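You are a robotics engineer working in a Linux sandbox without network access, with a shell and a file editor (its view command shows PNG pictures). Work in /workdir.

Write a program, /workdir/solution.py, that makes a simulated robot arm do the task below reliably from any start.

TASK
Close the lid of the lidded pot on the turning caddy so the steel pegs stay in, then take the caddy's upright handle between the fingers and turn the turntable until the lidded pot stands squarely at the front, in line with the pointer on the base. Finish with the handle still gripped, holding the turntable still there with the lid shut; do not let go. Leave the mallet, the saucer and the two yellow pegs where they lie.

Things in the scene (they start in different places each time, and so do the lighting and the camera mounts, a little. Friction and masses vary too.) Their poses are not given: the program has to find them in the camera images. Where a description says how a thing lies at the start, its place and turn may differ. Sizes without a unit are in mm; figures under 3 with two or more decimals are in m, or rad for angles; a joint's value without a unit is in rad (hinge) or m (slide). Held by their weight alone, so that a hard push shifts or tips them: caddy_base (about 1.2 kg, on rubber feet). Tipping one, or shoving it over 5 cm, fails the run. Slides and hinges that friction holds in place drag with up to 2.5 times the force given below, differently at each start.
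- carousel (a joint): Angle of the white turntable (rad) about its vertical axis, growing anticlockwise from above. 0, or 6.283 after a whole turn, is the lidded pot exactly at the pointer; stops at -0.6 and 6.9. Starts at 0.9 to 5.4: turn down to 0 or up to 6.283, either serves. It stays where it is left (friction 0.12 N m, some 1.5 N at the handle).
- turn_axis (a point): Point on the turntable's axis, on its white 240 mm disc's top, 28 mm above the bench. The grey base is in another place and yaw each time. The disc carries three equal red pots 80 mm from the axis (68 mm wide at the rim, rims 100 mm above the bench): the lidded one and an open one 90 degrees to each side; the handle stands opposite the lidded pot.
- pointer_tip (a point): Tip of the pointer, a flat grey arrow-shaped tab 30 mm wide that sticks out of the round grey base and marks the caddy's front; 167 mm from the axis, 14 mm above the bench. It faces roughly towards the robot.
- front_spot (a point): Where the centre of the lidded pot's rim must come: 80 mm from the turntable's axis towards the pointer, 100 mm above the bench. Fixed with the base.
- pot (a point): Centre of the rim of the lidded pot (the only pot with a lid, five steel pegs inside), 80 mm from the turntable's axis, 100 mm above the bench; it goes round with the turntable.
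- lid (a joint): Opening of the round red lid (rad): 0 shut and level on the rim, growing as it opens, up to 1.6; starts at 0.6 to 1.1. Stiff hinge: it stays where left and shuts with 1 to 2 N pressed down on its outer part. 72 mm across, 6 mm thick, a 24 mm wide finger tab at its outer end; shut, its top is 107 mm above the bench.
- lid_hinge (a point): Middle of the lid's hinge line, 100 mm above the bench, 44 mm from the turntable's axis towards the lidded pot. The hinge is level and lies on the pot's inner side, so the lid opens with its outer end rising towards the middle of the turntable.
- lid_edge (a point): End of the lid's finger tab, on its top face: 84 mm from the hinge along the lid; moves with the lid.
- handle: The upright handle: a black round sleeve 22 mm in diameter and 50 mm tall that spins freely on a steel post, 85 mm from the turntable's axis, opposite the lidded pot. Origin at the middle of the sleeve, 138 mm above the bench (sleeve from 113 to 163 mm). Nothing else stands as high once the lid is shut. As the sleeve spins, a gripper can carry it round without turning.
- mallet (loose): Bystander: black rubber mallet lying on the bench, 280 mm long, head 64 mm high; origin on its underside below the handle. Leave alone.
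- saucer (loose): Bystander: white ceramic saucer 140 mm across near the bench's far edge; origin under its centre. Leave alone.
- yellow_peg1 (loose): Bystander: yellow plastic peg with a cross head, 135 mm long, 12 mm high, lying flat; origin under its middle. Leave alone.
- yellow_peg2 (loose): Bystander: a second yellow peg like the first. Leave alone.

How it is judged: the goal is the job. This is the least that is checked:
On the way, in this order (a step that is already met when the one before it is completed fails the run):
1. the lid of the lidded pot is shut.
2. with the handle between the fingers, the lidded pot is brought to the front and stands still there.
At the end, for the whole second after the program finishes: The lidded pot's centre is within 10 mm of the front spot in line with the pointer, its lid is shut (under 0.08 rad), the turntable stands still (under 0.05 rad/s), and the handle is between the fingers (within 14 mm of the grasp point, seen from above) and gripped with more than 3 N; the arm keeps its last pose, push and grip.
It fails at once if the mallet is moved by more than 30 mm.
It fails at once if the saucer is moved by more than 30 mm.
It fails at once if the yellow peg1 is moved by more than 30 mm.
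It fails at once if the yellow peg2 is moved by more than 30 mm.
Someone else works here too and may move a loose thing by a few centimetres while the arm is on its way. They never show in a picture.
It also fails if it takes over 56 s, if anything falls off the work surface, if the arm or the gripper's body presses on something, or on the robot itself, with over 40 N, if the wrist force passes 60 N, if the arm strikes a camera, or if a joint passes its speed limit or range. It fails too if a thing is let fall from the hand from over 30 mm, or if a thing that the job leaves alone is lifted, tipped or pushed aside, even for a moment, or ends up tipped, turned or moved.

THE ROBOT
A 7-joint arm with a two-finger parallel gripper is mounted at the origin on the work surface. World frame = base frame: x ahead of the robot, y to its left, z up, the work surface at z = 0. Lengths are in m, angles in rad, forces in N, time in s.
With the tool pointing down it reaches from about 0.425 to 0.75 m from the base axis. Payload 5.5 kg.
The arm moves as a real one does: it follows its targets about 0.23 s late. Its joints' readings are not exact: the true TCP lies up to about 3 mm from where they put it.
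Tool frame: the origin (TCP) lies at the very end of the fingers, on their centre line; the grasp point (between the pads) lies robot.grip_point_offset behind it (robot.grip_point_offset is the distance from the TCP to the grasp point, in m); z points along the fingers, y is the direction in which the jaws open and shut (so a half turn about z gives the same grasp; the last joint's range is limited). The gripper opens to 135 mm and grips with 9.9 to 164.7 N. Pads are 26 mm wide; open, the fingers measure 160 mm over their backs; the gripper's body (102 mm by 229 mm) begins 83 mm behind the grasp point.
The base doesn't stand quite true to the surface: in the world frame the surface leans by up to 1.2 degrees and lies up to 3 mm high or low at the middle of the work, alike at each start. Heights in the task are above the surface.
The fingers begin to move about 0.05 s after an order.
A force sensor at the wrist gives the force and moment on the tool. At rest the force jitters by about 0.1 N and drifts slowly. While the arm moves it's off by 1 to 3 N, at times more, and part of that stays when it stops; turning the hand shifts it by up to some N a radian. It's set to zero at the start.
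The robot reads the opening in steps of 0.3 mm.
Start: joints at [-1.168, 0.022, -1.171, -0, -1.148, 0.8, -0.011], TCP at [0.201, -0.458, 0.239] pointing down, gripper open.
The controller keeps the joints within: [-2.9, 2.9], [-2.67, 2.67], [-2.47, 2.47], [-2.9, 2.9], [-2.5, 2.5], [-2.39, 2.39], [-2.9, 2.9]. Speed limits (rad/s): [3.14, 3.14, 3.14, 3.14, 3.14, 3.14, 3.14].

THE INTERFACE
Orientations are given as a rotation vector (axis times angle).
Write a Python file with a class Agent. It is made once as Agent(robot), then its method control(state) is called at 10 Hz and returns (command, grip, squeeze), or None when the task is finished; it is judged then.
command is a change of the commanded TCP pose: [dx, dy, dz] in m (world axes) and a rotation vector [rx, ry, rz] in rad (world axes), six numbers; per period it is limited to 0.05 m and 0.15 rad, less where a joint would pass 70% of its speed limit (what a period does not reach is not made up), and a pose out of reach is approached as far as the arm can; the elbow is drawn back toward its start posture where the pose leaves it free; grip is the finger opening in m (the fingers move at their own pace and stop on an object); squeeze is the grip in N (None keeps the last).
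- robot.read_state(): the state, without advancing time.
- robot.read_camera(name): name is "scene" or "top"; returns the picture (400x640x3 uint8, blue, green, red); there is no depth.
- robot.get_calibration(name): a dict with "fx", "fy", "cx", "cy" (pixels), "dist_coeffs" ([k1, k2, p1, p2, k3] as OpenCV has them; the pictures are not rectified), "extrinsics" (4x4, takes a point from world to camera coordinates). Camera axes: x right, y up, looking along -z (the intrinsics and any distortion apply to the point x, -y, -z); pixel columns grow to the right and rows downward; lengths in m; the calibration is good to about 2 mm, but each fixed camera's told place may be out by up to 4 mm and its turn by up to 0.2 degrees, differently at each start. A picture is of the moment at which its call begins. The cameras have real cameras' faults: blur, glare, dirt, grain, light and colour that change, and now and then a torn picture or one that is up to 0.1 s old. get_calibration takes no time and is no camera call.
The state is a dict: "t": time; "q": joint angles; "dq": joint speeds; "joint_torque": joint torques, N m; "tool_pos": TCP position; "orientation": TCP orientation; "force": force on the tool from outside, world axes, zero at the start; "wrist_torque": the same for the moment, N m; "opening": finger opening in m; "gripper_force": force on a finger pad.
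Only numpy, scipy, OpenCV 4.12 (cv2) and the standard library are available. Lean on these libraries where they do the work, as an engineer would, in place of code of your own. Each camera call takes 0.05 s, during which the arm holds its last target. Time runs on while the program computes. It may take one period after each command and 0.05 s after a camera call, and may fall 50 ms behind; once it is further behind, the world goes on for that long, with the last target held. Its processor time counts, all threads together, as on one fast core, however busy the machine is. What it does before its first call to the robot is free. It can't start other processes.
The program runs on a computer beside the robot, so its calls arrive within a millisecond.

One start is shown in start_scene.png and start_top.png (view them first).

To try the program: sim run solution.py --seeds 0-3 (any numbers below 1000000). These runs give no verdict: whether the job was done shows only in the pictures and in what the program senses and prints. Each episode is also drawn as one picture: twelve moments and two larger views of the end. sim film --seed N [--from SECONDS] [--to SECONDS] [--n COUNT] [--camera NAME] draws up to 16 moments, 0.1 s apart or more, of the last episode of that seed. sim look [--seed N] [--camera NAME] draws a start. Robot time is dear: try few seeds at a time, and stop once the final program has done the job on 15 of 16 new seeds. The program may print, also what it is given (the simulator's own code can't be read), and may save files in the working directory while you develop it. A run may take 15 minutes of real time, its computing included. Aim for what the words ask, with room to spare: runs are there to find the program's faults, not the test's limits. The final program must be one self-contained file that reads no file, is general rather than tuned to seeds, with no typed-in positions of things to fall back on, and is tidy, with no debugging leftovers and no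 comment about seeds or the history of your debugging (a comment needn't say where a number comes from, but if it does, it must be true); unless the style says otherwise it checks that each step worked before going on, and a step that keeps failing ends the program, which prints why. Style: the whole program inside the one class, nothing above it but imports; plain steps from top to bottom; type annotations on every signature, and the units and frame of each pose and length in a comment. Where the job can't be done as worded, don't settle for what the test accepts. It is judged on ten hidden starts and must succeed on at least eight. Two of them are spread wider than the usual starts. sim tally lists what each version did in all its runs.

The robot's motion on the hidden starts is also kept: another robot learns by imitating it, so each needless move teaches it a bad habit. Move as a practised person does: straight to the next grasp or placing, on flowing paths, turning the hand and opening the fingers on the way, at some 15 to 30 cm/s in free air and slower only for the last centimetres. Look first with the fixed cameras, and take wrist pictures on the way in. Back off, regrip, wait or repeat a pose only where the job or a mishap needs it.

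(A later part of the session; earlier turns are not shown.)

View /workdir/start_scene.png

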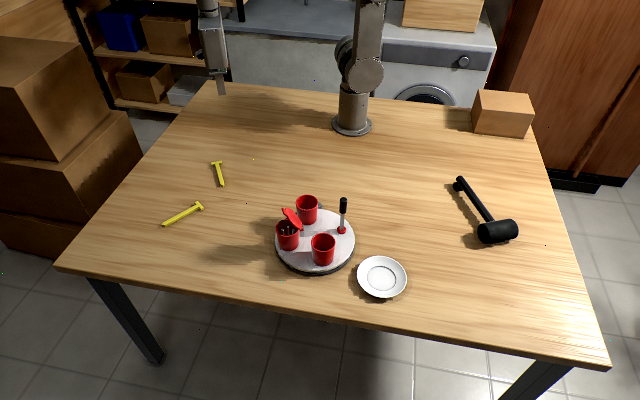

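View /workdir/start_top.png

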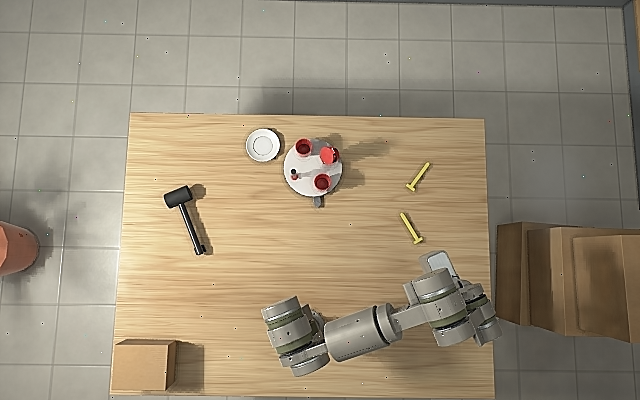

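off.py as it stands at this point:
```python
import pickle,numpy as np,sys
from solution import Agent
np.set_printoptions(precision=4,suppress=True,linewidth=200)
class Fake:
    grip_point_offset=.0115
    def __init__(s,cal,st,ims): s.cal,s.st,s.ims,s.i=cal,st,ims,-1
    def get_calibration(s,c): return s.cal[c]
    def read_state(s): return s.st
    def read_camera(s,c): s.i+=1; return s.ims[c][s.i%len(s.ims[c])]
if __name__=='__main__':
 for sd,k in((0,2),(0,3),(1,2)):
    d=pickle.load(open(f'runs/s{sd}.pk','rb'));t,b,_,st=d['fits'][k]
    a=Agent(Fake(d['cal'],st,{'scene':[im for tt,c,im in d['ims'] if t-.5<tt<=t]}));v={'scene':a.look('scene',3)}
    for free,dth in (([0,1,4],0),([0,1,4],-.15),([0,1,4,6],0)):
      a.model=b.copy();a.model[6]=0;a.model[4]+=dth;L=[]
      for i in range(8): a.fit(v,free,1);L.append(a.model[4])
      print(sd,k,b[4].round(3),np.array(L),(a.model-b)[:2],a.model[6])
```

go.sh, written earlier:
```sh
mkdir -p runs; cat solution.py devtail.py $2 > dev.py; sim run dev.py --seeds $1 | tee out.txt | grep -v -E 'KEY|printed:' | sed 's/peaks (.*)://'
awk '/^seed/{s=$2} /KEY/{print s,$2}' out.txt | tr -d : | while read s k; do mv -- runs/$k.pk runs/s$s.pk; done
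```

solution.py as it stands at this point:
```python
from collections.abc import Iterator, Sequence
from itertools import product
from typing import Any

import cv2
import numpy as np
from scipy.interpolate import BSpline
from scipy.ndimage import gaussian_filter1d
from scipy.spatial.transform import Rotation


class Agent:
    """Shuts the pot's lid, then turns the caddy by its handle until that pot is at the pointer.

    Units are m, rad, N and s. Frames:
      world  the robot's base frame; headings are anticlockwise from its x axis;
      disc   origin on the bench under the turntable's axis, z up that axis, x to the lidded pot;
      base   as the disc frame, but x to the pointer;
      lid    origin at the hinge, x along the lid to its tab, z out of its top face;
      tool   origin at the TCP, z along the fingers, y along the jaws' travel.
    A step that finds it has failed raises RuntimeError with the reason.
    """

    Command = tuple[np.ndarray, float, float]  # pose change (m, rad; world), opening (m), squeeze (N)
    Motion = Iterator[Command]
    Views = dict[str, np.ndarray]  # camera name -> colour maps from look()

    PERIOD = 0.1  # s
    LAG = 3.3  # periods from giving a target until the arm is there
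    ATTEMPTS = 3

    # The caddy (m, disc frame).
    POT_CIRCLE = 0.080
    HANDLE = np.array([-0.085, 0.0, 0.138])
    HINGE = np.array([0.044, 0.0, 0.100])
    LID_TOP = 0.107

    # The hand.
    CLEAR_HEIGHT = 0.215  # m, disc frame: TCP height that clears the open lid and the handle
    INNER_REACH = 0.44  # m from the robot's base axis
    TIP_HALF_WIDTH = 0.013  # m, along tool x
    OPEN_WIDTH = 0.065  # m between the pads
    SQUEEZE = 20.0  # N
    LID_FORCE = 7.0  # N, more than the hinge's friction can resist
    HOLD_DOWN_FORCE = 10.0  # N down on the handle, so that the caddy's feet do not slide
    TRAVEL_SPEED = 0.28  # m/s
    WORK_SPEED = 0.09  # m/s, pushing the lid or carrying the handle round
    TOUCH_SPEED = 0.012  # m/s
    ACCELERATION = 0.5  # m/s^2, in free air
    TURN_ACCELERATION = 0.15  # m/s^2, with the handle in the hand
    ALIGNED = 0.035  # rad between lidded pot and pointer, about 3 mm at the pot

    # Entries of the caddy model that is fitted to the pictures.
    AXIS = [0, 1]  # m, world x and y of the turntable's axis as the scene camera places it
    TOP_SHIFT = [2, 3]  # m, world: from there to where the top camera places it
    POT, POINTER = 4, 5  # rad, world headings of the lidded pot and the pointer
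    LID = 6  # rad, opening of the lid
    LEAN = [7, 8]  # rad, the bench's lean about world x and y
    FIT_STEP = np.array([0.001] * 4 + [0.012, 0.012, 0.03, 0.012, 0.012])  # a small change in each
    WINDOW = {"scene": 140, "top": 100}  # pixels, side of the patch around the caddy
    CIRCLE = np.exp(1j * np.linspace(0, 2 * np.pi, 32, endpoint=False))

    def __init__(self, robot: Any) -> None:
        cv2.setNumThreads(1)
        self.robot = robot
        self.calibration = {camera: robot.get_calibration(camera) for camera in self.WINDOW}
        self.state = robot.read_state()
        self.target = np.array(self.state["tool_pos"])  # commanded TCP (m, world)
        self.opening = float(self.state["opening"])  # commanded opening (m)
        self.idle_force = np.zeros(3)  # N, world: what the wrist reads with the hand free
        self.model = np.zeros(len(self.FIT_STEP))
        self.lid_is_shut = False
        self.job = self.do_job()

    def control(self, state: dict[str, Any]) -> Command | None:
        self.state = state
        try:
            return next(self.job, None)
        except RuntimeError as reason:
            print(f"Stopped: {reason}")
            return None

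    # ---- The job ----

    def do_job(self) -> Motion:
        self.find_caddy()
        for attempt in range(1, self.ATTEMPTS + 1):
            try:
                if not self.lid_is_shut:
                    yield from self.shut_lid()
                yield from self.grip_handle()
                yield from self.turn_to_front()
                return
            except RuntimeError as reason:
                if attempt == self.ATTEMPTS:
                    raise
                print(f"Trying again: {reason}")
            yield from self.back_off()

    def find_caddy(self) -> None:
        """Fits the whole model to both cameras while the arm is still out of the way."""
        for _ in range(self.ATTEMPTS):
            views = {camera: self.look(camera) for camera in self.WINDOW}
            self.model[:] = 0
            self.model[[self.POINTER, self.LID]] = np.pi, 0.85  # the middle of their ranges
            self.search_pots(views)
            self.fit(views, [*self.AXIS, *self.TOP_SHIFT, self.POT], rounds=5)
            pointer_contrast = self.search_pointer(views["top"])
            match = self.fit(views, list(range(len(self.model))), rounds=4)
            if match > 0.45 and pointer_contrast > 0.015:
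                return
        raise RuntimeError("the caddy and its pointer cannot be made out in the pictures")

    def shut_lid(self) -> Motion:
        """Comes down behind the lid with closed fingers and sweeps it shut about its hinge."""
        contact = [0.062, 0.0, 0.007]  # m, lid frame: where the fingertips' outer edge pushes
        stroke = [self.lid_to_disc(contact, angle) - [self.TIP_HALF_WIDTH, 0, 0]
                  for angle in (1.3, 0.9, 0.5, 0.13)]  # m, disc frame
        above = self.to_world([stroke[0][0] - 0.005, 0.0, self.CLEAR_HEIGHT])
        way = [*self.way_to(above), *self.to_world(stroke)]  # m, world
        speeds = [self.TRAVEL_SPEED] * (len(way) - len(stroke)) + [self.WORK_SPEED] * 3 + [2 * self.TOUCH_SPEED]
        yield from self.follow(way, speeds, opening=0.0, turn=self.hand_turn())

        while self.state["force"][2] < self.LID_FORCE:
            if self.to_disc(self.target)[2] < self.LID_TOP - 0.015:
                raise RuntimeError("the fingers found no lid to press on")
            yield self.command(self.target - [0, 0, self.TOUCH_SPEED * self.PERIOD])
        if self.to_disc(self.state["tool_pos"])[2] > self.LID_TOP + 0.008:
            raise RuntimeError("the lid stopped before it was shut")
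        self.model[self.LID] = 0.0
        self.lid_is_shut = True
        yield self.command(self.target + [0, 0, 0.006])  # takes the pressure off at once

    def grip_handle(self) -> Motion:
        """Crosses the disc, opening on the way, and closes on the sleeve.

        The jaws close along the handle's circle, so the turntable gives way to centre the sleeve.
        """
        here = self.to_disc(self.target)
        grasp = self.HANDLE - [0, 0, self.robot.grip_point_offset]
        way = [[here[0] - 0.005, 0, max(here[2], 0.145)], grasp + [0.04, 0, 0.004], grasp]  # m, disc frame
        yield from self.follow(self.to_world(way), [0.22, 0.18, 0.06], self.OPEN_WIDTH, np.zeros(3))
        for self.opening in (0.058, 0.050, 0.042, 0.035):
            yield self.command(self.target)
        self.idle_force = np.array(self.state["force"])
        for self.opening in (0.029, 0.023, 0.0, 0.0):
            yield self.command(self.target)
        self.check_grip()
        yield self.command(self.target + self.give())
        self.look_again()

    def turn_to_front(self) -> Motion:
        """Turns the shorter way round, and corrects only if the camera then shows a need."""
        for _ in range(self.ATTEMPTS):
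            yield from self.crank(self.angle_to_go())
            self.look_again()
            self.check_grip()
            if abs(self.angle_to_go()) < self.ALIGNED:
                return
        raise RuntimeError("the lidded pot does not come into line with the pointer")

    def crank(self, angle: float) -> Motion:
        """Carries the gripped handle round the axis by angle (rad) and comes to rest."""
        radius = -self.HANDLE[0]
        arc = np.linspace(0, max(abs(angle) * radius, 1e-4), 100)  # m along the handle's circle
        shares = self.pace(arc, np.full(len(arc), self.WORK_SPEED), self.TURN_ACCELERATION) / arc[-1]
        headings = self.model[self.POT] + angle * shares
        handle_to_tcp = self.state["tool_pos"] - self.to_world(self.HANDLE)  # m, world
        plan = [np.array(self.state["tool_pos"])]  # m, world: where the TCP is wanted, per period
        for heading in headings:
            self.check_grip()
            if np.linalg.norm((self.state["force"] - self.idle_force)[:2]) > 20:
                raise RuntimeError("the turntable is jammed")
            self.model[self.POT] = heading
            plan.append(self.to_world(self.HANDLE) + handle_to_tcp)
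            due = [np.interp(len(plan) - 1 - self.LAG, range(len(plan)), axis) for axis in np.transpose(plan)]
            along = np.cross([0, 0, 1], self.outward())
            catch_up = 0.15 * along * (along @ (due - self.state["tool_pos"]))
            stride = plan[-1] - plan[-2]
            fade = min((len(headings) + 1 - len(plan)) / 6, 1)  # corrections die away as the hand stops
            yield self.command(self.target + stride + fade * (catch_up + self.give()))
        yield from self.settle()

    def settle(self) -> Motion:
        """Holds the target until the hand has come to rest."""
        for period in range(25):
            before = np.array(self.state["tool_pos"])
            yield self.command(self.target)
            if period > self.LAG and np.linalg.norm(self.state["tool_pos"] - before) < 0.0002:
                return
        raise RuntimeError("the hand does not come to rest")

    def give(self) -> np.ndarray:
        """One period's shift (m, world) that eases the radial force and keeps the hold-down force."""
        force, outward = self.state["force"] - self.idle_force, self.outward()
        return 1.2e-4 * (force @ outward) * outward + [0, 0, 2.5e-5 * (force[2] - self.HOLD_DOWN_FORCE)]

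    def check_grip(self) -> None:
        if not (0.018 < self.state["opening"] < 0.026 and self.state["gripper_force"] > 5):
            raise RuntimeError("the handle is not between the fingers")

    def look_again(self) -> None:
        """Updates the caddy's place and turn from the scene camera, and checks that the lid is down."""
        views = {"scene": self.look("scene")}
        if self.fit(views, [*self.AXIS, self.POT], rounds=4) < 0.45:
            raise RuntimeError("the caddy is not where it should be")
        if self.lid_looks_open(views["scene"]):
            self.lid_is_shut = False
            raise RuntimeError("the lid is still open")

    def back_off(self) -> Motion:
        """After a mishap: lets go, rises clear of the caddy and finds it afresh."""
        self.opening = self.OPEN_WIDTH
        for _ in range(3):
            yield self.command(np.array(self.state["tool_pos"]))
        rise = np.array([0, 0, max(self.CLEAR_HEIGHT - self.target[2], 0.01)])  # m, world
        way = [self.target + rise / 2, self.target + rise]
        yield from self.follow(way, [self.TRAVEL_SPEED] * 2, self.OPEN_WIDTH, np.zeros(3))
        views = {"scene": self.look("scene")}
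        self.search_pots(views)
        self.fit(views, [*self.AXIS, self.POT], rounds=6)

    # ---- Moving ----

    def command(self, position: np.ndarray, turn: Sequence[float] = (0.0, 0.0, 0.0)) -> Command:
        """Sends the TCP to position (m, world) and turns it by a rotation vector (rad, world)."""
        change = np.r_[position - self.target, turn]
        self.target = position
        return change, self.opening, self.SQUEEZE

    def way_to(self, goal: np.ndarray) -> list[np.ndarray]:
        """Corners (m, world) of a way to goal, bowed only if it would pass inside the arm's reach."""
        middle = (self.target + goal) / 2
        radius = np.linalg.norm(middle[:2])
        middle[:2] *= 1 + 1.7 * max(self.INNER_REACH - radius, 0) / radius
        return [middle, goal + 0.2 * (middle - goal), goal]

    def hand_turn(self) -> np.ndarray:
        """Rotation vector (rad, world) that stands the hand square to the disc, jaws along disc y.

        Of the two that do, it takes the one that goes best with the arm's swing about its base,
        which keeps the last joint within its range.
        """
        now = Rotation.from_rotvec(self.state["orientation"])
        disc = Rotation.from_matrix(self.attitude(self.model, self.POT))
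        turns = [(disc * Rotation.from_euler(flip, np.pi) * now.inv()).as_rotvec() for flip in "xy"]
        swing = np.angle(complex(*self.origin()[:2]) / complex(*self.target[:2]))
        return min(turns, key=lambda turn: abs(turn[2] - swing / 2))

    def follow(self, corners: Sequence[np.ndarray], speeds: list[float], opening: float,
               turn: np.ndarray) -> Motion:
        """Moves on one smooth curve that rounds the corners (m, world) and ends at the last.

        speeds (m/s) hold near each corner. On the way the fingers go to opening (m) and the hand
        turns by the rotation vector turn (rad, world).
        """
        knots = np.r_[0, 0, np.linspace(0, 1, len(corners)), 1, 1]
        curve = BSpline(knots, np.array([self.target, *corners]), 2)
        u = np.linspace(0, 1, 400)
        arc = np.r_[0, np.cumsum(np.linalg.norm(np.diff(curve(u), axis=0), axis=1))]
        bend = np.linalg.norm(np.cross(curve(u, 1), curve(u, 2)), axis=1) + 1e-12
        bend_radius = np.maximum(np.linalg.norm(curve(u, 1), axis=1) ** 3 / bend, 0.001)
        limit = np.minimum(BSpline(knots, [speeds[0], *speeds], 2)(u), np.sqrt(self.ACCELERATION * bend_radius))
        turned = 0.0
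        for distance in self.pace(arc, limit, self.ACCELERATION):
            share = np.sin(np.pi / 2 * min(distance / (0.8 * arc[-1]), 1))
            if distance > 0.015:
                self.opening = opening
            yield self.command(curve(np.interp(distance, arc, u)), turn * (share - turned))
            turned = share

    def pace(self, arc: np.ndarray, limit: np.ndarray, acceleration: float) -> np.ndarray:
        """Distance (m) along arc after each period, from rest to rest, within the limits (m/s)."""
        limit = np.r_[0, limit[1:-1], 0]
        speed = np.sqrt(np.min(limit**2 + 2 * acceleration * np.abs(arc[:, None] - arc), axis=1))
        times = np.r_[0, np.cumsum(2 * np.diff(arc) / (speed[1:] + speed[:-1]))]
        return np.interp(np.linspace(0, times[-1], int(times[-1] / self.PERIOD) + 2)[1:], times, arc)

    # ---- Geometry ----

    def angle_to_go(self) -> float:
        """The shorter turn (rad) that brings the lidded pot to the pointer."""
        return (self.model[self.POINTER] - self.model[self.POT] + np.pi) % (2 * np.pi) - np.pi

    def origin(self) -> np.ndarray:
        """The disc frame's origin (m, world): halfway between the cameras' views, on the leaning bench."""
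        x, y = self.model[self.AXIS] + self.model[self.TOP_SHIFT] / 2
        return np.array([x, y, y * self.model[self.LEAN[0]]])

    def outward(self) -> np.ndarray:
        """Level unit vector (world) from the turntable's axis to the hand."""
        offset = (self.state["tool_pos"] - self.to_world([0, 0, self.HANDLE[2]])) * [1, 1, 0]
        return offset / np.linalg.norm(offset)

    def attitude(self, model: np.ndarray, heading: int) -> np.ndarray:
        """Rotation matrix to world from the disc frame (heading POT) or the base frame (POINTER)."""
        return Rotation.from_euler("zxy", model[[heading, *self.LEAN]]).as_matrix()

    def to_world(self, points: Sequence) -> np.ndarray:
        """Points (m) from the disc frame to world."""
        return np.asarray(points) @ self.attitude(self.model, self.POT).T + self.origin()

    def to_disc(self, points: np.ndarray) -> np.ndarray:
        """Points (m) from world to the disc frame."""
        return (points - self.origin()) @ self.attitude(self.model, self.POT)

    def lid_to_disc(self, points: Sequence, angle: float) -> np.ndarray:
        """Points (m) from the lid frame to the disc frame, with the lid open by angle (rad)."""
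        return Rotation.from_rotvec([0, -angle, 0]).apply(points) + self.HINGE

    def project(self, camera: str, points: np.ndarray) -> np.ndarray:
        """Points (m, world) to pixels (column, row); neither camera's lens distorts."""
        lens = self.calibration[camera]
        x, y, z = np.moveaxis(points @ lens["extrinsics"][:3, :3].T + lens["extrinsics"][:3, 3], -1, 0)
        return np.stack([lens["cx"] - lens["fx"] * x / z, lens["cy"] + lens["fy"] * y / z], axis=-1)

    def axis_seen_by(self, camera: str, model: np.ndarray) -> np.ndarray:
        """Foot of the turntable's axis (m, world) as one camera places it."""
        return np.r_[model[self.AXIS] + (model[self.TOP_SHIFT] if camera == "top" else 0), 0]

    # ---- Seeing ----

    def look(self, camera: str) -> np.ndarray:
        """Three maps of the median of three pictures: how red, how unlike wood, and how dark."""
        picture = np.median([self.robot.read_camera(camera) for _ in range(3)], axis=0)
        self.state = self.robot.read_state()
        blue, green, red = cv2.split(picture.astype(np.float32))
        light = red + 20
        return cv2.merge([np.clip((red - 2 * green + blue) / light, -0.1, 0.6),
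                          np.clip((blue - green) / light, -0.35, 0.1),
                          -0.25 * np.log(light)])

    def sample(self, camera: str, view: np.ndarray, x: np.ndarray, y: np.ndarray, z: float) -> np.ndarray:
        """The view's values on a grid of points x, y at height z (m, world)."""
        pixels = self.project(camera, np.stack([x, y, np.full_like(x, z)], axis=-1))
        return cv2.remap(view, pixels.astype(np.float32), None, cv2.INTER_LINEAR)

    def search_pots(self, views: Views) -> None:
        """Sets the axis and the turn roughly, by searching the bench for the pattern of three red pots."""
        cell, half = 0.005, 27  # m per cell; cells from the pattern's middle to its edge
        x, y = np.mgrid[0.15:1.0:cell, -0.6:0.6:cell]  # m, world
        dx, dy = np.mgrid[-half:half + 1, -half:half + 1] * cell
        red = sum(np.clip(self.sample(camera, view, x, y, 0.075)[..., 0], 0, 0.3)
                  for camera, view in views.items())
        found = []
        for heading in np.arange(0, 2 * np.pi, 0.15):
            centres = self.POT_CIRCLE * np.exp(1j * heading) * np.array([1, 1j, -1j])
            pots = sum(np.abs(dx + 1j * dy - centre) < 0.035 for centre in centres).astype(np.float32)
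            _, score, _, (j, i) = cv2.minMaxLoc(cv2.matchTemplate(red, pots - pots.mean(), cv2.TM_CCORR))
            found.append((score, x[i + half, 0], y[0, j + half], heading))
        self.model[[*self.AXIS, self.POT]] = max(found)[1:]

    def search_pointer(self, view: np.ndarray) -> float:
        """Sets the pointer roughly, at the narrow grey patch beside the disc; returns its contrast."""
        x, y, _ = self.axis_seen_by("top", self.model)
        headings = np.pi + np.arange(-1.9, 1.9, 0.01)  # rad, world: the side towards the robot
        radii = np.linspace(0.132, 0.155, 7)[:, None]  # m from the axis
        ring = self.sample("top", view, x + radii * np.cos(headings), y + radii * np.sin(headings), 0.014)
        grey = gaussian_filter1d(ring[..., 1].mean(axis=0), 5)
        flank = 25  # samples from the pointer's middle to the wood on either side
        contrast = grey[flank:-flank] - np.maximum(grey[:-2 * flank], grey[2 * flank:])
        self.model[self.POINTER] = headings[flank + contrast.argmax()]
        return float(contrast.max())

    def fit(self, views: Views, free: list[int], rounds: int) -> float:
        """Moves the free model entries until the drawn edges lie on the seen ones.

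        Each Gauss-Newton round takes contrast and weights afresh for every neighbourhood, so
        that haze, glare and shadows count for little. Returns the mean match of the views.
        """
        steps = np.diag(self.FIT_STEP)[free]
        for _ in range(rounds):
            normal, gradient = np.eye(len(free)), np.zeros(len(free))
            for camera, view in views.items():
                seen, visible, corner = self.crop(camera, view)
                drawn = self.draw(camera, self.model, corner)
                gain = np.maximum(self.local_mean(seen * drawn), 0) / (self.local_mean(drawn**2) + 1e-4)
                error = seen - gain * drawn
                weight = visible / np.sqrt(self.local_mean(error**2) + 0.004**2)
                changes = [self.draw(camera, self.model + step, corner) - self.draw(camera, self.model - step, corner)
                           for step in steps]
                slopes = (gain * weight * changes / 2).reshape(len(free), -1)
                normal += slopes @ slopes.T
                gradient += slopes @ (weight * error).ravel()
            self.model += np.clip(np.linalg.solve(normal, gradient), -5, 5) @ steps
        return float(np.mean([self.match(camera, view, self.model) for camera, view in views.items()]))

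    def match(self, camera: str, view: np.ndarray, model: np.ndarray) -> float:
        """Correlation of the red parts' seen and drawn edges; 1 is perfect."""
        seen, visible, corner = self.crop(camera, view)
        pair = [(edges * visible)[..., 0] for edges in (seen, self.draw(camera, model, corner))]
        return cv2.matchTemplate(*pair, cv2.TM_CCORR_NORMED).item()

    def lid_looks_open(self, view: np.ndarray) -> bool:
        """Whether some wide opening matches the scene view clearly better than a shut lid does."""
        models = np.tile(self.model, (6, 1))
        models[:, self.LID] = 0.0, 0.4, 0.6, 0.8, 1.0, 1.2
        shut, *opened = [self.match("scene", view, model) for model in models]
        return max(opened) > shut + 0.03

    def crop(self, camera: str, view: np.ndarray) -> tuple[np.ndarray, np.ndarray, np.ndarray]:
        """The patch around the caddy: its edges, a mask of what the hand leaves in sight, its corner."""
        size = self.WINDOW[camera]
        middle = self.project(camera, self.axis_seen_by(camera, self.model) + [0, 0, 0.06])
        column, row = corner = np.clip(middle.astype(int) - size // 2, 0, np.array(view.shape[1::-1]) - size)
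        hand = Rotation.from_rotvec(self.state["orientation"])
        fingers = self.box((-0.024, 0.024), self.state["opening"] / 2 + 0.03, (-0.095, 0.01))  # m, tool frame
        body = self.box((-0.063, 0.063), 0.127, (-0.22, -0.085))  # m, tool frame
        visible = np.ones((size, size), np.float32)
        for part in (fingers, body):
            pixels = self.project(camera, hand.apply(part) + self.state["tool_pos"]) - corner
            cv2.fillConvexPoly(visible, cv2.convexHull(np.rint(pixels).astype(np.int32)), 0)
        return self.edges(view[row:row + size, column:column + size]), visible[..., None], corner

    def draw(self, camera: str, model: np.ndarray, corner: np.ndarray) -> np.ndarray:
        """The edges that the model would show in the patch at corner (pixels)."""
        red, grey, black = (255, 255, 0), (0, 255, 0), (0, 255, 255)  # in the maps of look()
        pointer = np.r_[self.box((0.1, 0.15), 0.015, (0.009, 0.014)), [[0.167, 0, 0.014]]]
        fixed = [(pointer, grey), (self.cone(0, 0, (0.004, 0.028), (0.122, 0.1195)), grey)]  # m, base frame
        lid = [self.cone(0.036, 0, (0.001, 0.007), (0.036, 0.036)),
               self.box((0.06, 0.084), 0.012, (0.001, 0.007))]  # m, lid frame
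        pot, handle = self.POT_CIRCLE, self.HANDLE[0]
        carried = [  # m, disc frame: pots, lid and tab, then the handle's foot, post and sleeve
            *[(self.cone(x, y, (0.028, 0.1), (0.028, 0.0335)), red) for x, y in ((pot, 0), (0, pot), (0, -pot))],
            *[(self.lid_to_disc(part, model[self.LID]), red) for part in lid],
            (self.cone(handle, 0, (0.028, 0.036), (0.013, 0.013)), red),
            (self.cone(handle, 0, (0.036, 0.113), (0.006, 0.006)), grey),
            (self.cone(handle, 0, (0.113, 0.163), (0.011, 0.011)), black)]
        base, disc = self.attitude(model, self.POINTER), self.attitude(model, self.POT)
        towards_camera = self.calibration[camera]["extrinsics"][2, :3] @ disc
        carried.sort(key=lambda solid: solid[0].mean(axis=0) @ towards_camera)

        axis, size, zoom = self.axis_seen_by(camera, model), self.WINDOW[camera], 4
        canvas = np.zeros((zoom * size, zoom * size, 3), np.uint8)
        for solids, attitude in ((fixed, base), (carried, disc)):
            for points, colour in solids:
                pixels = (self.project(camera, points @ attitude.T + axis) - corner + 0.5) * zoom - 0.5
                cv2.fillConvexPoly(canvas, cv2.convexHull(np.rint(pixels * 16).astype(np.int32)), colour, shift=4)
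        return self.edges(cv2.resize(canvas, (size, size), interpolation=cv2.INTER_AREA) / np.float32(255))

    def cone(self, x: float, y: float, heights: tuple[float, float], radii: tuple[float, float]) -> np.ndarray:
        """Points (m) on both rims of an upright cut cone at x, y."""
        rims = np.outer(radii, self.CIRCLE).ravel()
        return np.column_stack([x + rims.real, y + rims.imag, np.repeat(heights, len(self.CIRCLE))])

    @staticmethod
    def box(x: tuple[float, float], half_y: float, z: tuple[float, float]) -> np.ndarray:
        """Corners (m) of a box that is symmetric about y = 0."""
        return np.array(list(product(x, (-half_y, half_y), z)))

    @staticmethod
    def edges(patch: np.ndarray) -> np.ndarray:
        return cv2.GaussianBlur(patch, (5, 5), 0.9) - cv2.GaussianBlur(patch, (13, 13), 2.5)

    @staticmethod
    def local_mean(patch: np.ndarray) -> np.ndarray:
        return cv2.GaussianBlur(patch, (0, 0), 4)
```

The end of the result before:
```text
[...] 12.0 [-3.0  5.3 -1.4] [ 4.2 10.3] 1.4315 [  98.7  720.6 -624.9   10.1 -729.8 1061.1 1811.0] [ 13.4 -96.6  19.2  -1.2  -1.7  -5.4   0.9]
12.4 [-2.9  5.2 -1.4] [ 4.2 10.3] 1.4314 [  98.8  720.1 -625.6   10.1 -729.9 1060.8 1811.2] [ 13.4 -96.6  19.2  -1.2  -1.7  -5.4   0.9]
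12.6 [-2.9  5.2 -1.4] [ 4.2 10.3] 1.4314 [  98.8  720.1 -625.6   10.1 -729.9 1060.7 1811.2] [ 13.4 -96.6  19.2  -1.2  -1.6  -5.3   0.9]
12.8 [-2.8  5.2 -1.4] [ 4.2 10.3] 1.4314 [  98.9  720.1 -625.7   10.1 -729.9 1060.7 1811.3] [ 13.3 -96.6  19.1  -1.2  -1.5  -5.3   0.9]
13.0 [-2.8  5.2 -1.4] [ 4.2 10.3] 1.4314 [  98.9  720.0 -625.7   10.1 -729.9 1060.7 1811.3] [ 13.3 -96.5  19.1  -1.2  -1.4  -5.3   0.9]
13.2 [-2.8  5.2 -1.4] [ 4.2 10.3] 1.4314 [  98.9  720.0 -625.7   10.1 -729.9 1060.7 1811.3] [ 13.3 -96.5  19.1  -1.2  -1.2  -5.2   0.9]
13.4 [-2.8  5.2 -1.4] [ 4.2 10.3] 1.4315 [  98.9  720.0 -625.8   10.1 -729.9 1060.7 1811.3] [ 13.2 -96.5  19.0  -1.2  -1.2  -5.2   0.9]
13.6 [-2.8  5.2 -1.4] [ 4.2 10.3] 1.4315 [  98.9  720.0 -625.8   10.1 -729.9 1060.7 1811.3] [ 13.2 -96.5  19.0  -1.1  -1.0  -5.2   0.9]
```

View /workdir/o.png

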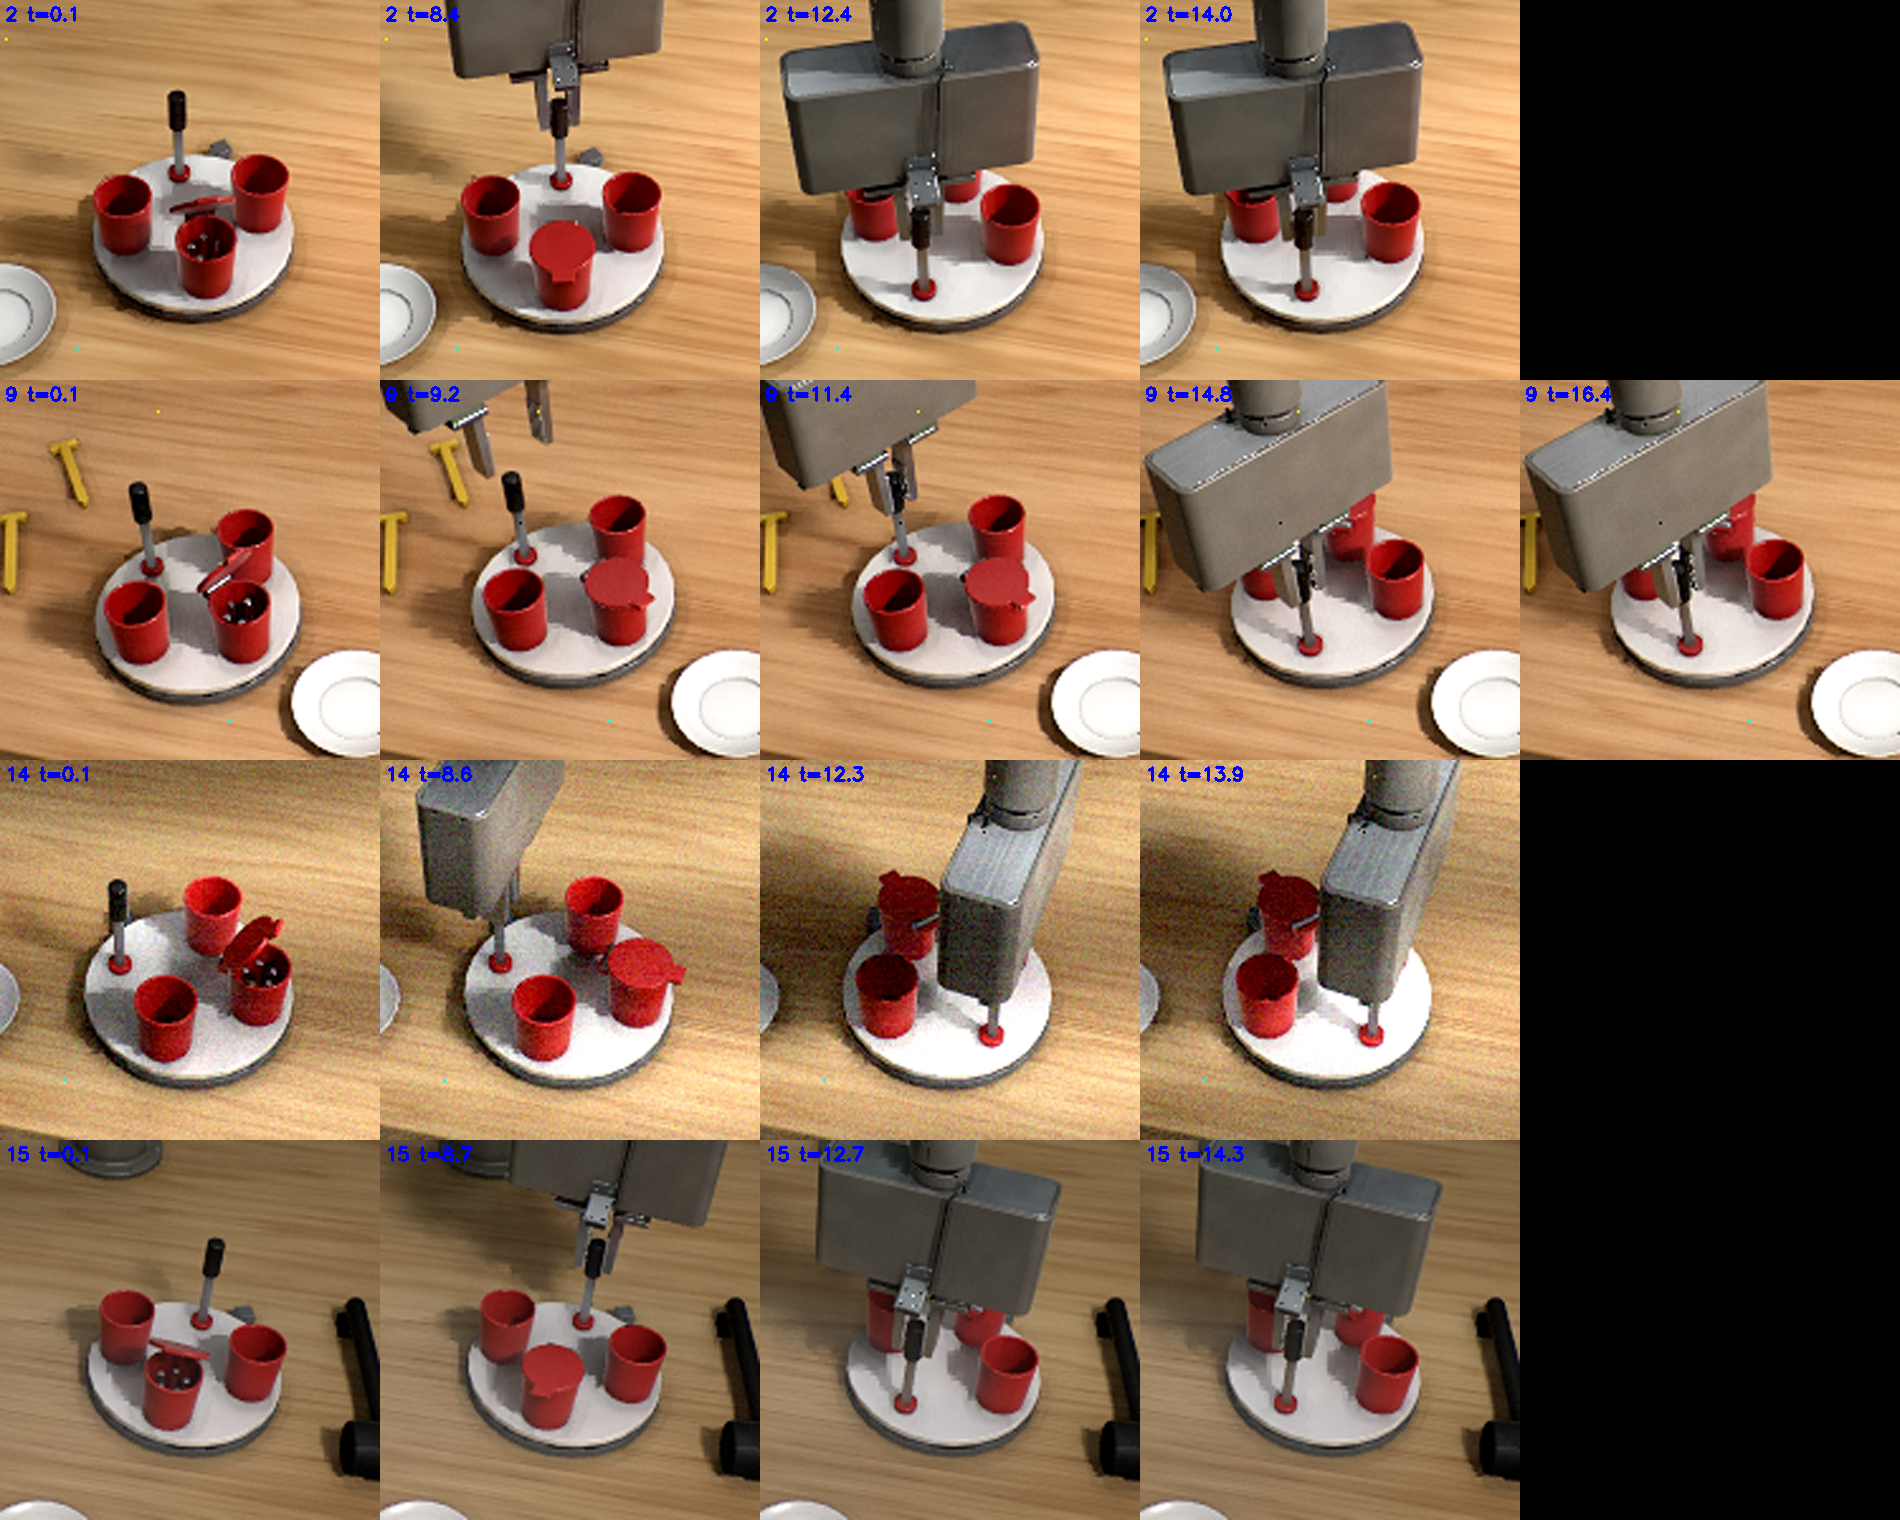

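```bash
cd /workdir; mkdir -p keep; cp runs/*.pk keep/; cat > watch.py <<'E'
B2=Agent
class Agent(B2):
    def control(s,st):
        if st['t']>1.9: s.robot.read_camera('scene')
        if st['tool_pos'][2]<.135:
            s.end=len(s.log)-14
        return super().control(st)
E
bash go.sh 2,9 watch.py; cat > w2.py <<'E'
from off import *
for sd in (2,9):
    d=pickle.load(open(f'runs/s{sd}.pk','rb'));m0=d['fits'][1][2];m=m0.copy();T=np.array([l[0]['t'] for l in d['log']])
    for t,c,im in d['ims'][6:]:
        if c!='scene':continue
        st=d['log'][np.abs(T-t+.05).argmin()][0];a=Agent(Fake(d['cal'],st,{'scene':[im]}));a.model=m;q=a.fit({'scene':a.look('scene')},[0,1,4,6]+[5]*(sd==2),10)
        print(sd,'%.2f'%st['t'],(st['tool_pos']-np.r_[m0[:2],0])*1e3//1,(m-m0)[[0,1,4,5,6]],round(q,2))
E
python3 w2.py
```

```text
seed 2: ran (7.49 s, 0.34 s of it while the program computed)
   {'wrist_N': 2.65, 'joint_speed': 0.18}; upsets: ['caddy_base was moved 19 mm at 4.6 s']
seed 9: ran (7.02 s, 0.33 s of it while the program computed)
   {'wrist_N': 2.24, 'joint_speed': 0.39}; upsets: ['caddy_base was moved 22 mm at 4.2 s']
seed 2 drawn, picture: /workdir/pics/film_30_2.png
seed 9 drawn, picture: /workdir/pics/film_30_9.png
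2 run
2 1.94 [-281. -298.  232.] [ 0.     -0.     -0.0007 -0.0001  0.0033] 0.87
2 2.09 [-256. -269.  229.] [ 0.      0.     -0.0006  0.0001  0.0032] 0.86
2 2.24 [-233. -248.  228.] [ 0.      0.     -0.0006 -0.0003  0.0036] 0.86
2 2.39 [-211. -230.  227.] [ 0.      0.     -0.0008 -0.0004  0.0042] 0.86
2 2.54 [-191. -211.  226.] [ 0.      0.     -0.0007  0.0002  0.004 ] 0.86
2 2.69 [-171. -191.  225.] [ 0.      0.     -0.0004  0.0002  0.0042] 0.85
2 2.84 [-151. -173.  224.] [0.0001 0.     0.     0.0004 0.0052] 0.85
2 2.99 [-131. -153.  224.] [ 0.0001  0.      0.0001 -0.0004  0.0033] 0.85
2 3.14 [-111. -134.  223.] [ 0.      0.      0.0002 -0.0002  0.003 ] 0.86
2 3.29 [ -90. -114.  222.] [ 0.     -0.     -0.0006 -0.      0.0029] 0.86
2 3.44 [-70. -94. 221.] [ 0.      0.     -0.0003 -0.0001  0.0035] 0.86
2 3.59 [-50. -75. 220.] [ 0.0001  0.     -0.0003 -0.0004  0.0035] 0.86
2 3.74 [-30. -56. 219.] [ 0.      0.     -0.0004 -0.0013  0.0032] 0.87
2 3.89 [-11. -38. 218.] [ 0.      0.     -0.0003  0.0001  0.0018] 0.89
2 4.04 [  5. -22. 217.] [ 0.0001  0.      0.0002 -0.001   0.0026] 0.9
2 4.19 [ 18.  -9. 215.] [ 0.0001 -0.      0.0007 -0.0003  0.0043] 0.89
2 4.34 [ 27.   0. 210.] [ 0.0001 -0.0001 -0.0002  0.0003  0.0046] 0.9
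2 4.49 [ 32.   5. 202.] [ 0.0001 -0.0001  0.0001 -0.0002  0.0039] 0.89
2 4.64 [ 36.   9. 194.] [ 0.0168 -0.0089  0.0025  0.0212  0.0068] 0.84
2 4.79 [ 40.  10. 180.] [ 0.017  -0.009   0.0013  0.0455  0.0103] 0.87
2 4.94 [ 44.  13. 168.] [ 0.0171 -0.009   0.0032  0.0477  0.0108] 0.87
2 5.09 [ 48.  15. 158.] [ 0.0169 -0.0091  0.0022  0.0347  0.0187] 0.87
2 5.24 [ 57.  18. 153.] [ 0.0165 -0.0092  0.0005  0.0246  0.0115] 0.86
2 5.39 [ 64.  21. 150.] [ 0.0164 -0.0092  0.0007  0.026  -0.0274] 0.87
2 5.54 [ 70.  24. 145.] [ 0.0164 -0.0091  0.0001  0.0334 -0.1718] 0.86
2 5.69 [ 75.  26. 139.] [ 0.0166 -0.0091  0.0013  0.0248 -0.3003] 0.86
2 5.84 [ 79.  28. 133.] [ 0.0165 -0.0089  0.0003  0.0813 -0.4587] 0.87
2 5.84 [ 79.  28. 133.] [ 0.0164 -0.009  -0.0001  0.0537 -0.5714] 0.86
2 5.84 [ 79.  28. 133.] [ 0.0166 -0.009   0.0006  0.0404 -0.5798] 0.87
2 5.84 [ 79.  28. 133.] [ 0.0165 -0.0089  0.0006  0.0649 -0.6086] 0.87
9 1.93 [-283. -181.  230.] [-0.      0.     -0.0004  0.      0.136 ] 0.86
9 2.08 [-251. -159.  228.] [-0.     -0.     -0.0001  0.      0.1377] 0.86
9 2.23 [-225. -142.  227.] [0.     0.     0.0001 0.     0.1383] 0.86
9 2.38 [-201. -126.  226.] [ 0.      0.     -0.      0.      0.1386] 0.86
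9 2.52 [-177. -110.  225.] [ 0.0001  0.     -0.0007  0.      0.138 ] 0.85
9 2.67 [-154.  -94.  224.] [ 0.      0.0001 -0.0002  0.      0.1381] 0.86
9 2.83 [-131.  -79.  223.] [-0.      0.     -0.0002  0.      0.1365] 0.86
9 2.98 [-108.  -64.  222.] [ 0.      0.     -0.0006  0.      0.1368] 0.86
9 3.12 [-84. -48. 221.] [ 0.      0.     -0.0003  0.      0.136 ] 0.86
9 3.27 [-61. -33. 220.] [ 0.     -0.     -0.0001  0.      0.1357] 0.86
9 3.42 [-39. -18. 219.] [ 0.0001  0.     -0.0005  0.      0.1353] 0.87
9 3.58 [-20.  -5. 218.] [ 0.     -0.     -0.0006  0.      0.1346] 0.87
9 3.73 [ -4.   6. 216.] [ 0.     -0.     -0.0003  0.      0.1348] 0.88
9 3.88 [  8.  16. 211.] [ 0.0001 -0.      0.0004  0.      0.1349] 0.89
9 4.03 [ 15.  22. 203.] [-0.     -0.0001  0.0013  0.      0.1375] 0.88
9 4.17 [ 18.  26. 195.] [-0.     -0.0001  0.0017  0.      0.1371] 0.87
9 4.33 [ 22.  28. 180.] [-0.0188 -0.0109  0.002   0.      0.1304] 0.87
9 4.47 [ 25.  32. 168.] [-0.0188 -0.0108  0.0023  0.      0.0552] 0.86
9 4.62 [ 28.  37. 160.] [-0.0191 -0.0108  0.0011  0.     -0.0486] 0.86
9 4.78 [ 32.  44. 154.] [-0.0191 -0.0108 -0.0009  0.     -0.1083] 0.85
9 4.92 [ 35.  50. 149.] [-0.0191 -0.0106 -0.0021  0.     -0.2041] 0.85
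9 5.08 [ 39.  56. 143.] [-0.0192 -0.0105 -0.0037  0.     -0.2401] 0.85
9 5.22 [ 43.  61. 139.] [-0.0192 -0.0105 -0.003   0.     -0.2444] 0.86
9 5.38 [ 46.  65. 132.] [-0.0192 -0.0105 -0.0039  0.     -0.2444] 0.85
9 5.38 [ 46.  65. 132.] [-0.0192 -0.0105 -0.0033  0.     -0.2444] 0.85
9 5.38 [ 46.  65. 132.] [-0.0192 -0.0105 -0.0035  0.     -0.2444] 0.85
9 5.38 [ 46.  65. 132.] [-0.0192 -0.0106 -0.0023  0.     -0.2444] 0.85
```

```bash
cd /workdir; python3 - <<'E'
s=open('solution.py').read()
a=s.index("    def shut_lid(");b=s.index('        while self.state["force"][2] < self.LID_FORCE')
s=s[:a]+'''    def reach_behind_lid(self) -> Motion:
        """Comes down between the handle and the open lid, closing and turning the hand on the way."""
        above = self.to_world([0.01, 0.0, self.CLEAR_HEIGHT])
        way = [*self.way_to(above), self.to_world([0.015, 0.0, 0.16])]  # m, world
        yield from self.follow(way, [self.TRAVEL_SPEED] * len(way), opening=0.0, turn=self.hand_turn())
        # Nothing has touched the turntable yet, so any turn seen now is a turn of the whole caddy.
        pot_to_pointer = self.angle_to_go()
        self.glance()
        self.model[self.POINTER] = self.model[self.POT] + pot_to_pointer

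    def shut_lid(self) -> Motion:
        """Sweeps the lid down about its hinge, then presses until it is felt to lie on the rim."""
        contact = [0.062, 0.0, 0.007]  # m, lid frame: where the fingertips' outer edge pushes
        stroke = [self.lid_to_disc(contact, angle) - [self.TIP_HALF_WIDTH, 0, 0]
                  for angle in (1.0, 0.5, 0.13)]  # m, disc frame
        speeds = [0.15, self.WORK_SPEED, 2 * self.TOUCH_SPEED]
        yield from self.follow(self.to_world(stroke), speeds, opening=0.0)
'''+s[b:]
s=s.replace('''                    yield from self.shut_lid()''','''                    yield from self.reach_behind_lid()
                    yield from self.shut_lid()''')
s=s.replace('''# takes the pressure off at once
''','''# takes the pressure off at once
        self.glance()
''')
s=s.replace(", self.OPEN_WIDTH, np.zeros(3))",", self.OPEN_WIDTH)").replace("               turn: np.ndarray) -> Motion:","               turn: Sequence[float] = (0.0, 0.0, 0.0)) -> Motion:").replace("turn * (share - turned))","np.multiply(turn, share - turned))")
s=s.replace('''        views = {"scene": self.look("scene")}
        self.search_pots(views)
        self.fit(views, [*self.AXIS, self.POT], rounds=6)
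''','''        self.locate_again()
''')
a=s.index("    def look_again(");b=s.index('    def back_off')
s=s[:a]+'''    def check_caddy(self) -> None:
        """Measures the caddy's place and turn, and checks that the lid is down."""
        if self.lid_looks_open(self.locate_again()):
            self.lid_is_shut = False
            raise RuntimeError("the lid is still open")

    def glance(self) -> None:
        """Takes one picture in passing, and looks properly only if someone has moved the caddy."""
        match, shift = self.search_nearby(self.look("scene", count=1), self.model)
        if match < self.FAIR_MATCH or np.linalg.norm(shift) > 0.005:
            self.locate_again()

    def locate_again(self) -> np.ndarray:
        """Updates the caddy's place and turn from the scene camera; returns the view it used."""
        for _ in range(self.ATTEMPTS):
            view = self.look("scene")
            models = np.tile(self.model, (7, 1))
            models[:, self.POT] += np.linspace(-0.36, 0.36, 7)
            matches, shifts = zip(*[self.search_nearby(view, model) for model in models])
            models[:, self.AXIS] += shifts
            known, self.model = self.model, models[np.argmax(matches)]
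            if self.fit({"scene": view}, [*self.AXIS, self.POT], rounds=4) > self.FAIR_MATCH:
                return view
            self.model = known
        raise RuntimeError("the caddy is no longer to be seen near its place")

'''+s[b:]
s=s.replace("self.look_again()","self.check_caddy()").replace("match > 0.45","match > self.FAIR_MATCH")
s=s.replace("    CIRCLE =","    FAIR_MATCH = 0.45  # least correlation of drawn and seen edges that counts as finding the caddy\n    CIRCLE =")
s=s.replace('def look(self, camera: str)','def look(self, camera: str, count: int = 3)').replace("median of three pictures","median of count pictures").replace("read_camera(camera) for _ in range(3)","read_camera(camera) for _ in range(count)")
s=s.replace('''    def fit(self''','''    def search_nearby(self, view: np.ndarray, model: np.ndarray) -> tuple[float, np.ndarray]:
        """Slides the drawn red parts over the scene view; returns the best match and its shift (m, world x, y)."""
        reach = 20  # pixels
        seen, visible, corner = self.crop("scene", view)
        drawn = np.pad(self.draw("scene", model, corner)[..., 0], reach)
        scores = cv2.matchTemplate(drawn, seen[..., 0], cv2.TM_CCORR_NORMED, mask=visible)
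        _, match, _, place = cv2.minMaxLoc(np.nan_to_num(scores, posinf=0.0))
        middle = self.axis_seen_by("scene", model) + [0, 0, 0.06]
        pixels_per_mm = self.project("scene", middle + 0.001 * np.eye(2, 3)) - self.project("scene", middle)
        return match, 0.001 * np.linalg.solve(pixels_per_mm.T, reach - np.array(place))

    def fit(self''')
open('solution.py','w').write(s)
E
cat > t3.py <<'E'
from off import *
import time
rng=np.random.default_rng(0)
for f in ['runs/s2','runs/s9']+[f'keep/s{i}' for i in(0,2,9,14,15)]:
    d=pickle.load(open(f+'.pk','rb'));st=d['log'][-1][0];R=[]
    for i in range(8):
        a=Agent(Fake(d['cal'],st,{'scene':[im for t,c,im in d['ims'] if c=='scene'][-3:]}));a.model=d['fits'][-1][2].copy();a.model[[0,1,4]]+=rng.uniform(-1,1,3)*[.03,.03,.2];t=time.time();a.glance();R.append(a.model[[0,1,4]])
    print(f,np.mean(R,0)-d['fits'][-1][2][[0,1,4]],np.ptp(R,0),'%.3f'%(time.time()-t),a.search_nearby(a.look('scene',1),a.model))
E
python3 t3.py
cat > back.py <<'E'
B2=Agent
class Agent(B2):
    def crank(s,angle):
        yield from super().crank(angle)
        al=np.cross([0,0,1],s.outward())*np.sign(angle);p=s.state['tool_pos'].copy()
        for i in range(16):
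            print('%.1f'%(i*.3),'lead %.2f pos %.2f Ft %.1f'%((s.target-p)@al*1e3,(s.state['tool_pos']-p)@al*1e3,s.state['force']@al),s.state['force'].round(1),s.state['joint_torque'].round(1))
            yield s.command(s.target-al*.0003)
E
bash go.sh 2,14 back.py
```

```text
runs/s2 [ 0.0165 -0.009  -0.0006] [0.0001 0.0001 0.0006] 0.097 (0.7813467979431152, array([0., 0.]))
runs/s9 [-0.0192 -0.0106 -0.0027] [0.     0.     0.0005] 0.104 (0.8522050976753235, array([0., 0.]))
keep/s0 [-0.0002  0.0001 -0.0012] [0.0001 0.     0.0013] 0.092 (0.7240091562271118, array([0., 0.]))
keep/s2 [-0.0001 -0.0001  0.0456] [0.     0.0001 0.0007] 0.091 (0.8866471648216248, array([0., 0.]))
keep/s9 [0.0019 0.     0.0217] [0.0156 0.0009 0.1718] 0.096 (0.8829143047332764, array([0., 0.]))
keep/s14 [-0.0004  0.      0.0045] [0.0002 0.0002 0.0032] 0.094 (0.6101636290550232, array([0., 0.]))
keep/s15 [ 0.     -0.      0.0042] [0.0002 0.0002 0.003 ] 0.092 (0.8819280862808228, array([0., 0.]))
seed 2: ran (17.97 s, 0.62 s of it while the program computed)
   {'wrist_N': 23.36, 'joint_speed': 0.21}; upsets: ['caddy_base was moved 19 mm at 3.6 s']
    0.0 lead 3.71 pos 0.00 Ft -1.2 [-4.8 -1.   4.4] [ 11.7 -38.4  47.7  -0.8  12.2   2.9   0.9]
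    0.3 lead 3.41 pos 0.59 Ft -1.5 [-4.6 -1.3  4.5] [ 12.4 -36.7  46.6  -2.5  12.5   2.9   0.8]
    0.6 lead 3.11 pos 1.60 Ft -1.1 [-5.9 -0.9  9.8] [ 11.1 -34.9  45.4  -2.9  11.9   2.5   0.8]
    0.9 lead 2.81 pos 1.78 Ft -1.4 [-6.1 -1.1  8.7] [ 11.3 -35.8  44.3  -2.9  12.3   2.5   0.7]
    1.2 lead 2.51 pos 1.77 Ft -1.3 [-6.2 -1.   7.2] [ 10.1 -36.7  43.3  -2.9  12.5   2.5   0.6]
    1.5 lead 2.21 pos 1.78 Ft -1.4 [-6.  -1.2  6.2] [  8.7 -37.7  42.3  -2.9  12.7   2.4   0.4]
    1.8 lead 1.91 pos 1.78 Ft -1.2 [-6.3 -0.9  5.1] [  7.4 -38.5  41.4  -2.9  12.9   2.3   0.3]
    2.1 lead 1.61 pos 1.78 Ft -1.3 [-6.4 -1.   4. ] [  6.  -39.3  40.6  -2.9  13.1   2.4   0.1]
    2.4 lead 1.31 pos 1.78 Ft -1.4 [-6.4 -1.1  2.6] [  4.7 -40.1  39.7  -2.9  13.2   2.3  -0. ]
    2.7 lead 1.01 pos 1.78 Ft -1.4 [-6.5 -1.1  1.6] [  3.3 -40.9  38.9  -2.9  13.4   2.2  -0.2]
    3.0 lead 0.71 pos 1.78 Ft -1.4 [-6.6 -1.1  0.8] [  1.9 -41.5  38.2  -2.9  13.6   2.2  -0.4]
    3.3 lead 0.41 pos 1.78 Ft -1.3 [-6.7 -1.   0. ] [  0.6 -42.2  37.6  -2.9  13.7   2.2  -0.5]
    3.6 lead 0.11 pos 1.78 Ft -1.1 [-6.8 -0.8 -0.8] [ -0.7 -42.8  36.9  -2.9  13.9   2.2  -0.7]
    3.9 lead -0.19 pos 1.78 Ft -1.3 [-6.9 -1.  -1.9] [ -2.1 -43.4  36.3  -2.9  14.    2.1  -0.9]
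    4.2 lead -0.49 pos 1.79 Ft -1.0 [-6.6 -0.7 -2.7] [ -3.5 -43.9  35.6  -2.9  14.1   2.1  -1. ]
    4.5 lead -0.79 pos 1.80 Ft 0.2 [-5.5  0.5 -4.3] [ -4.8 -44.5  35.1  -2.9  13.6   2.3  -1. ]
seed 14: ran (17.3 s, 0.5 s of it while the program computed)
   {'wrist_N': 25.93, 'joint_speed': 0.3}
    0.0 lead 5.93 pos 0.00 Ft -1.7 [-0.6 -3.  16. ] [ 12.9 -96.8  19.2  -0.8  -2.   -5.1   0.9]
    0.3 lead 5.63 pos 0.03 Ft -1.6 [-0.8 -3.  16. ] [ 12.8 -96.7  19.2  -0.8  -1.9  -5.1   0.9]
    0.6 lead 5.33 pos 0.03 Ft -1.7 [-0.7 -3.  16.1] [ 12.1 -94.3  20.6  -0.7  -1.5  -4.9   0.9]
    0.9 lead 5.03 pos 0.03 Ft -1.6 [-0.7 -2.8 16.1] [ 11.1 -90.7  22.8  -0.7  -1.   -4.5   0.8]
    1.2 lead 4.73 pos 0.03 Ft -1.6 [-0.6 -2.9 16. ] [ 10.1 -86.8  25.3  -0.7  -0.3  -4.    0.7]
    1.5 lead 4.43 pos 0.03 Ft -1.7 [-0.7 -3.  16. ] [  9.  -82.7  27.9  -0.7   0.4  -3.6   0.6]
    1.8 lead 4.13 pos 0.03 Ft -1.7 [-0.7 -3.  16.1] [  8.  -78.5  30.5  -0.7   1.2  -3.1   0.4]
    2.1 lead 3.83 pos 0.03 Ft -1.7 [-0.7 -3.  16.1] [  6.9 -74.3  33.2  -0.7   2.   -2.6   0.3]
    2.4 lead 3.53 pos 0.03 Ft -1.7 [-0.7 -2.9 16.1] [  5.9 -70.1  35.9  -0.7   2.8  -2.1   0.2]
    2.7 lead 3.23 pos 0.03 Ft -1.7 [-0.7 -3.  16.1] [  4.8 -65.9  38.5  -0.7   3.5  -1.5   0.1]
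    3.0 lead 2.93 pos 0.03 Ft -1.6 [-0.7 -2.9 16. ] [  3.7 -61.7  41.2  -0.7   4.4  -1.1  -0. ]
    3.3 lead 2.63 pos 0.03 Ft -1.5 [-0.9 -3.  16. ] [  2.7 -57.5  43.9  -0.7   5.2  -0.5  -0.2]
    3.6 lead 2.33 pos 0.03 Ft -1.5 [-0.7 -2.9 16. ] [  1.6 -53.3  46.6  -0.7   5.9  -0.   -0.3]
    3.9 lead 2.03 pos 0.03 Ft -1.6 [-0.7 -2.9 16.1] [  0.6 -49.1  49.2  -0.7   6.7   0.5  -0.5]
    4.2 lead 1.73 pos 0.03 Ft -1.7 [-0.6 -2.9 16.2] [ -0.5 -44.9  51.9  -0.7   7.6   1.   -0.6]
    4.5 lead 1.43 pos 0.01 Ft -1.0 [-2.2 -3.4 11.2] [ -1.6 -40.6  53.4  -0.7   8.4   1.5  -0.7]
seed 2 drawn, picture: /workdir/pics/film_32_2.png
seed 14 drawn, picture: /workdir/pics/film_32_14.png
2 run
```

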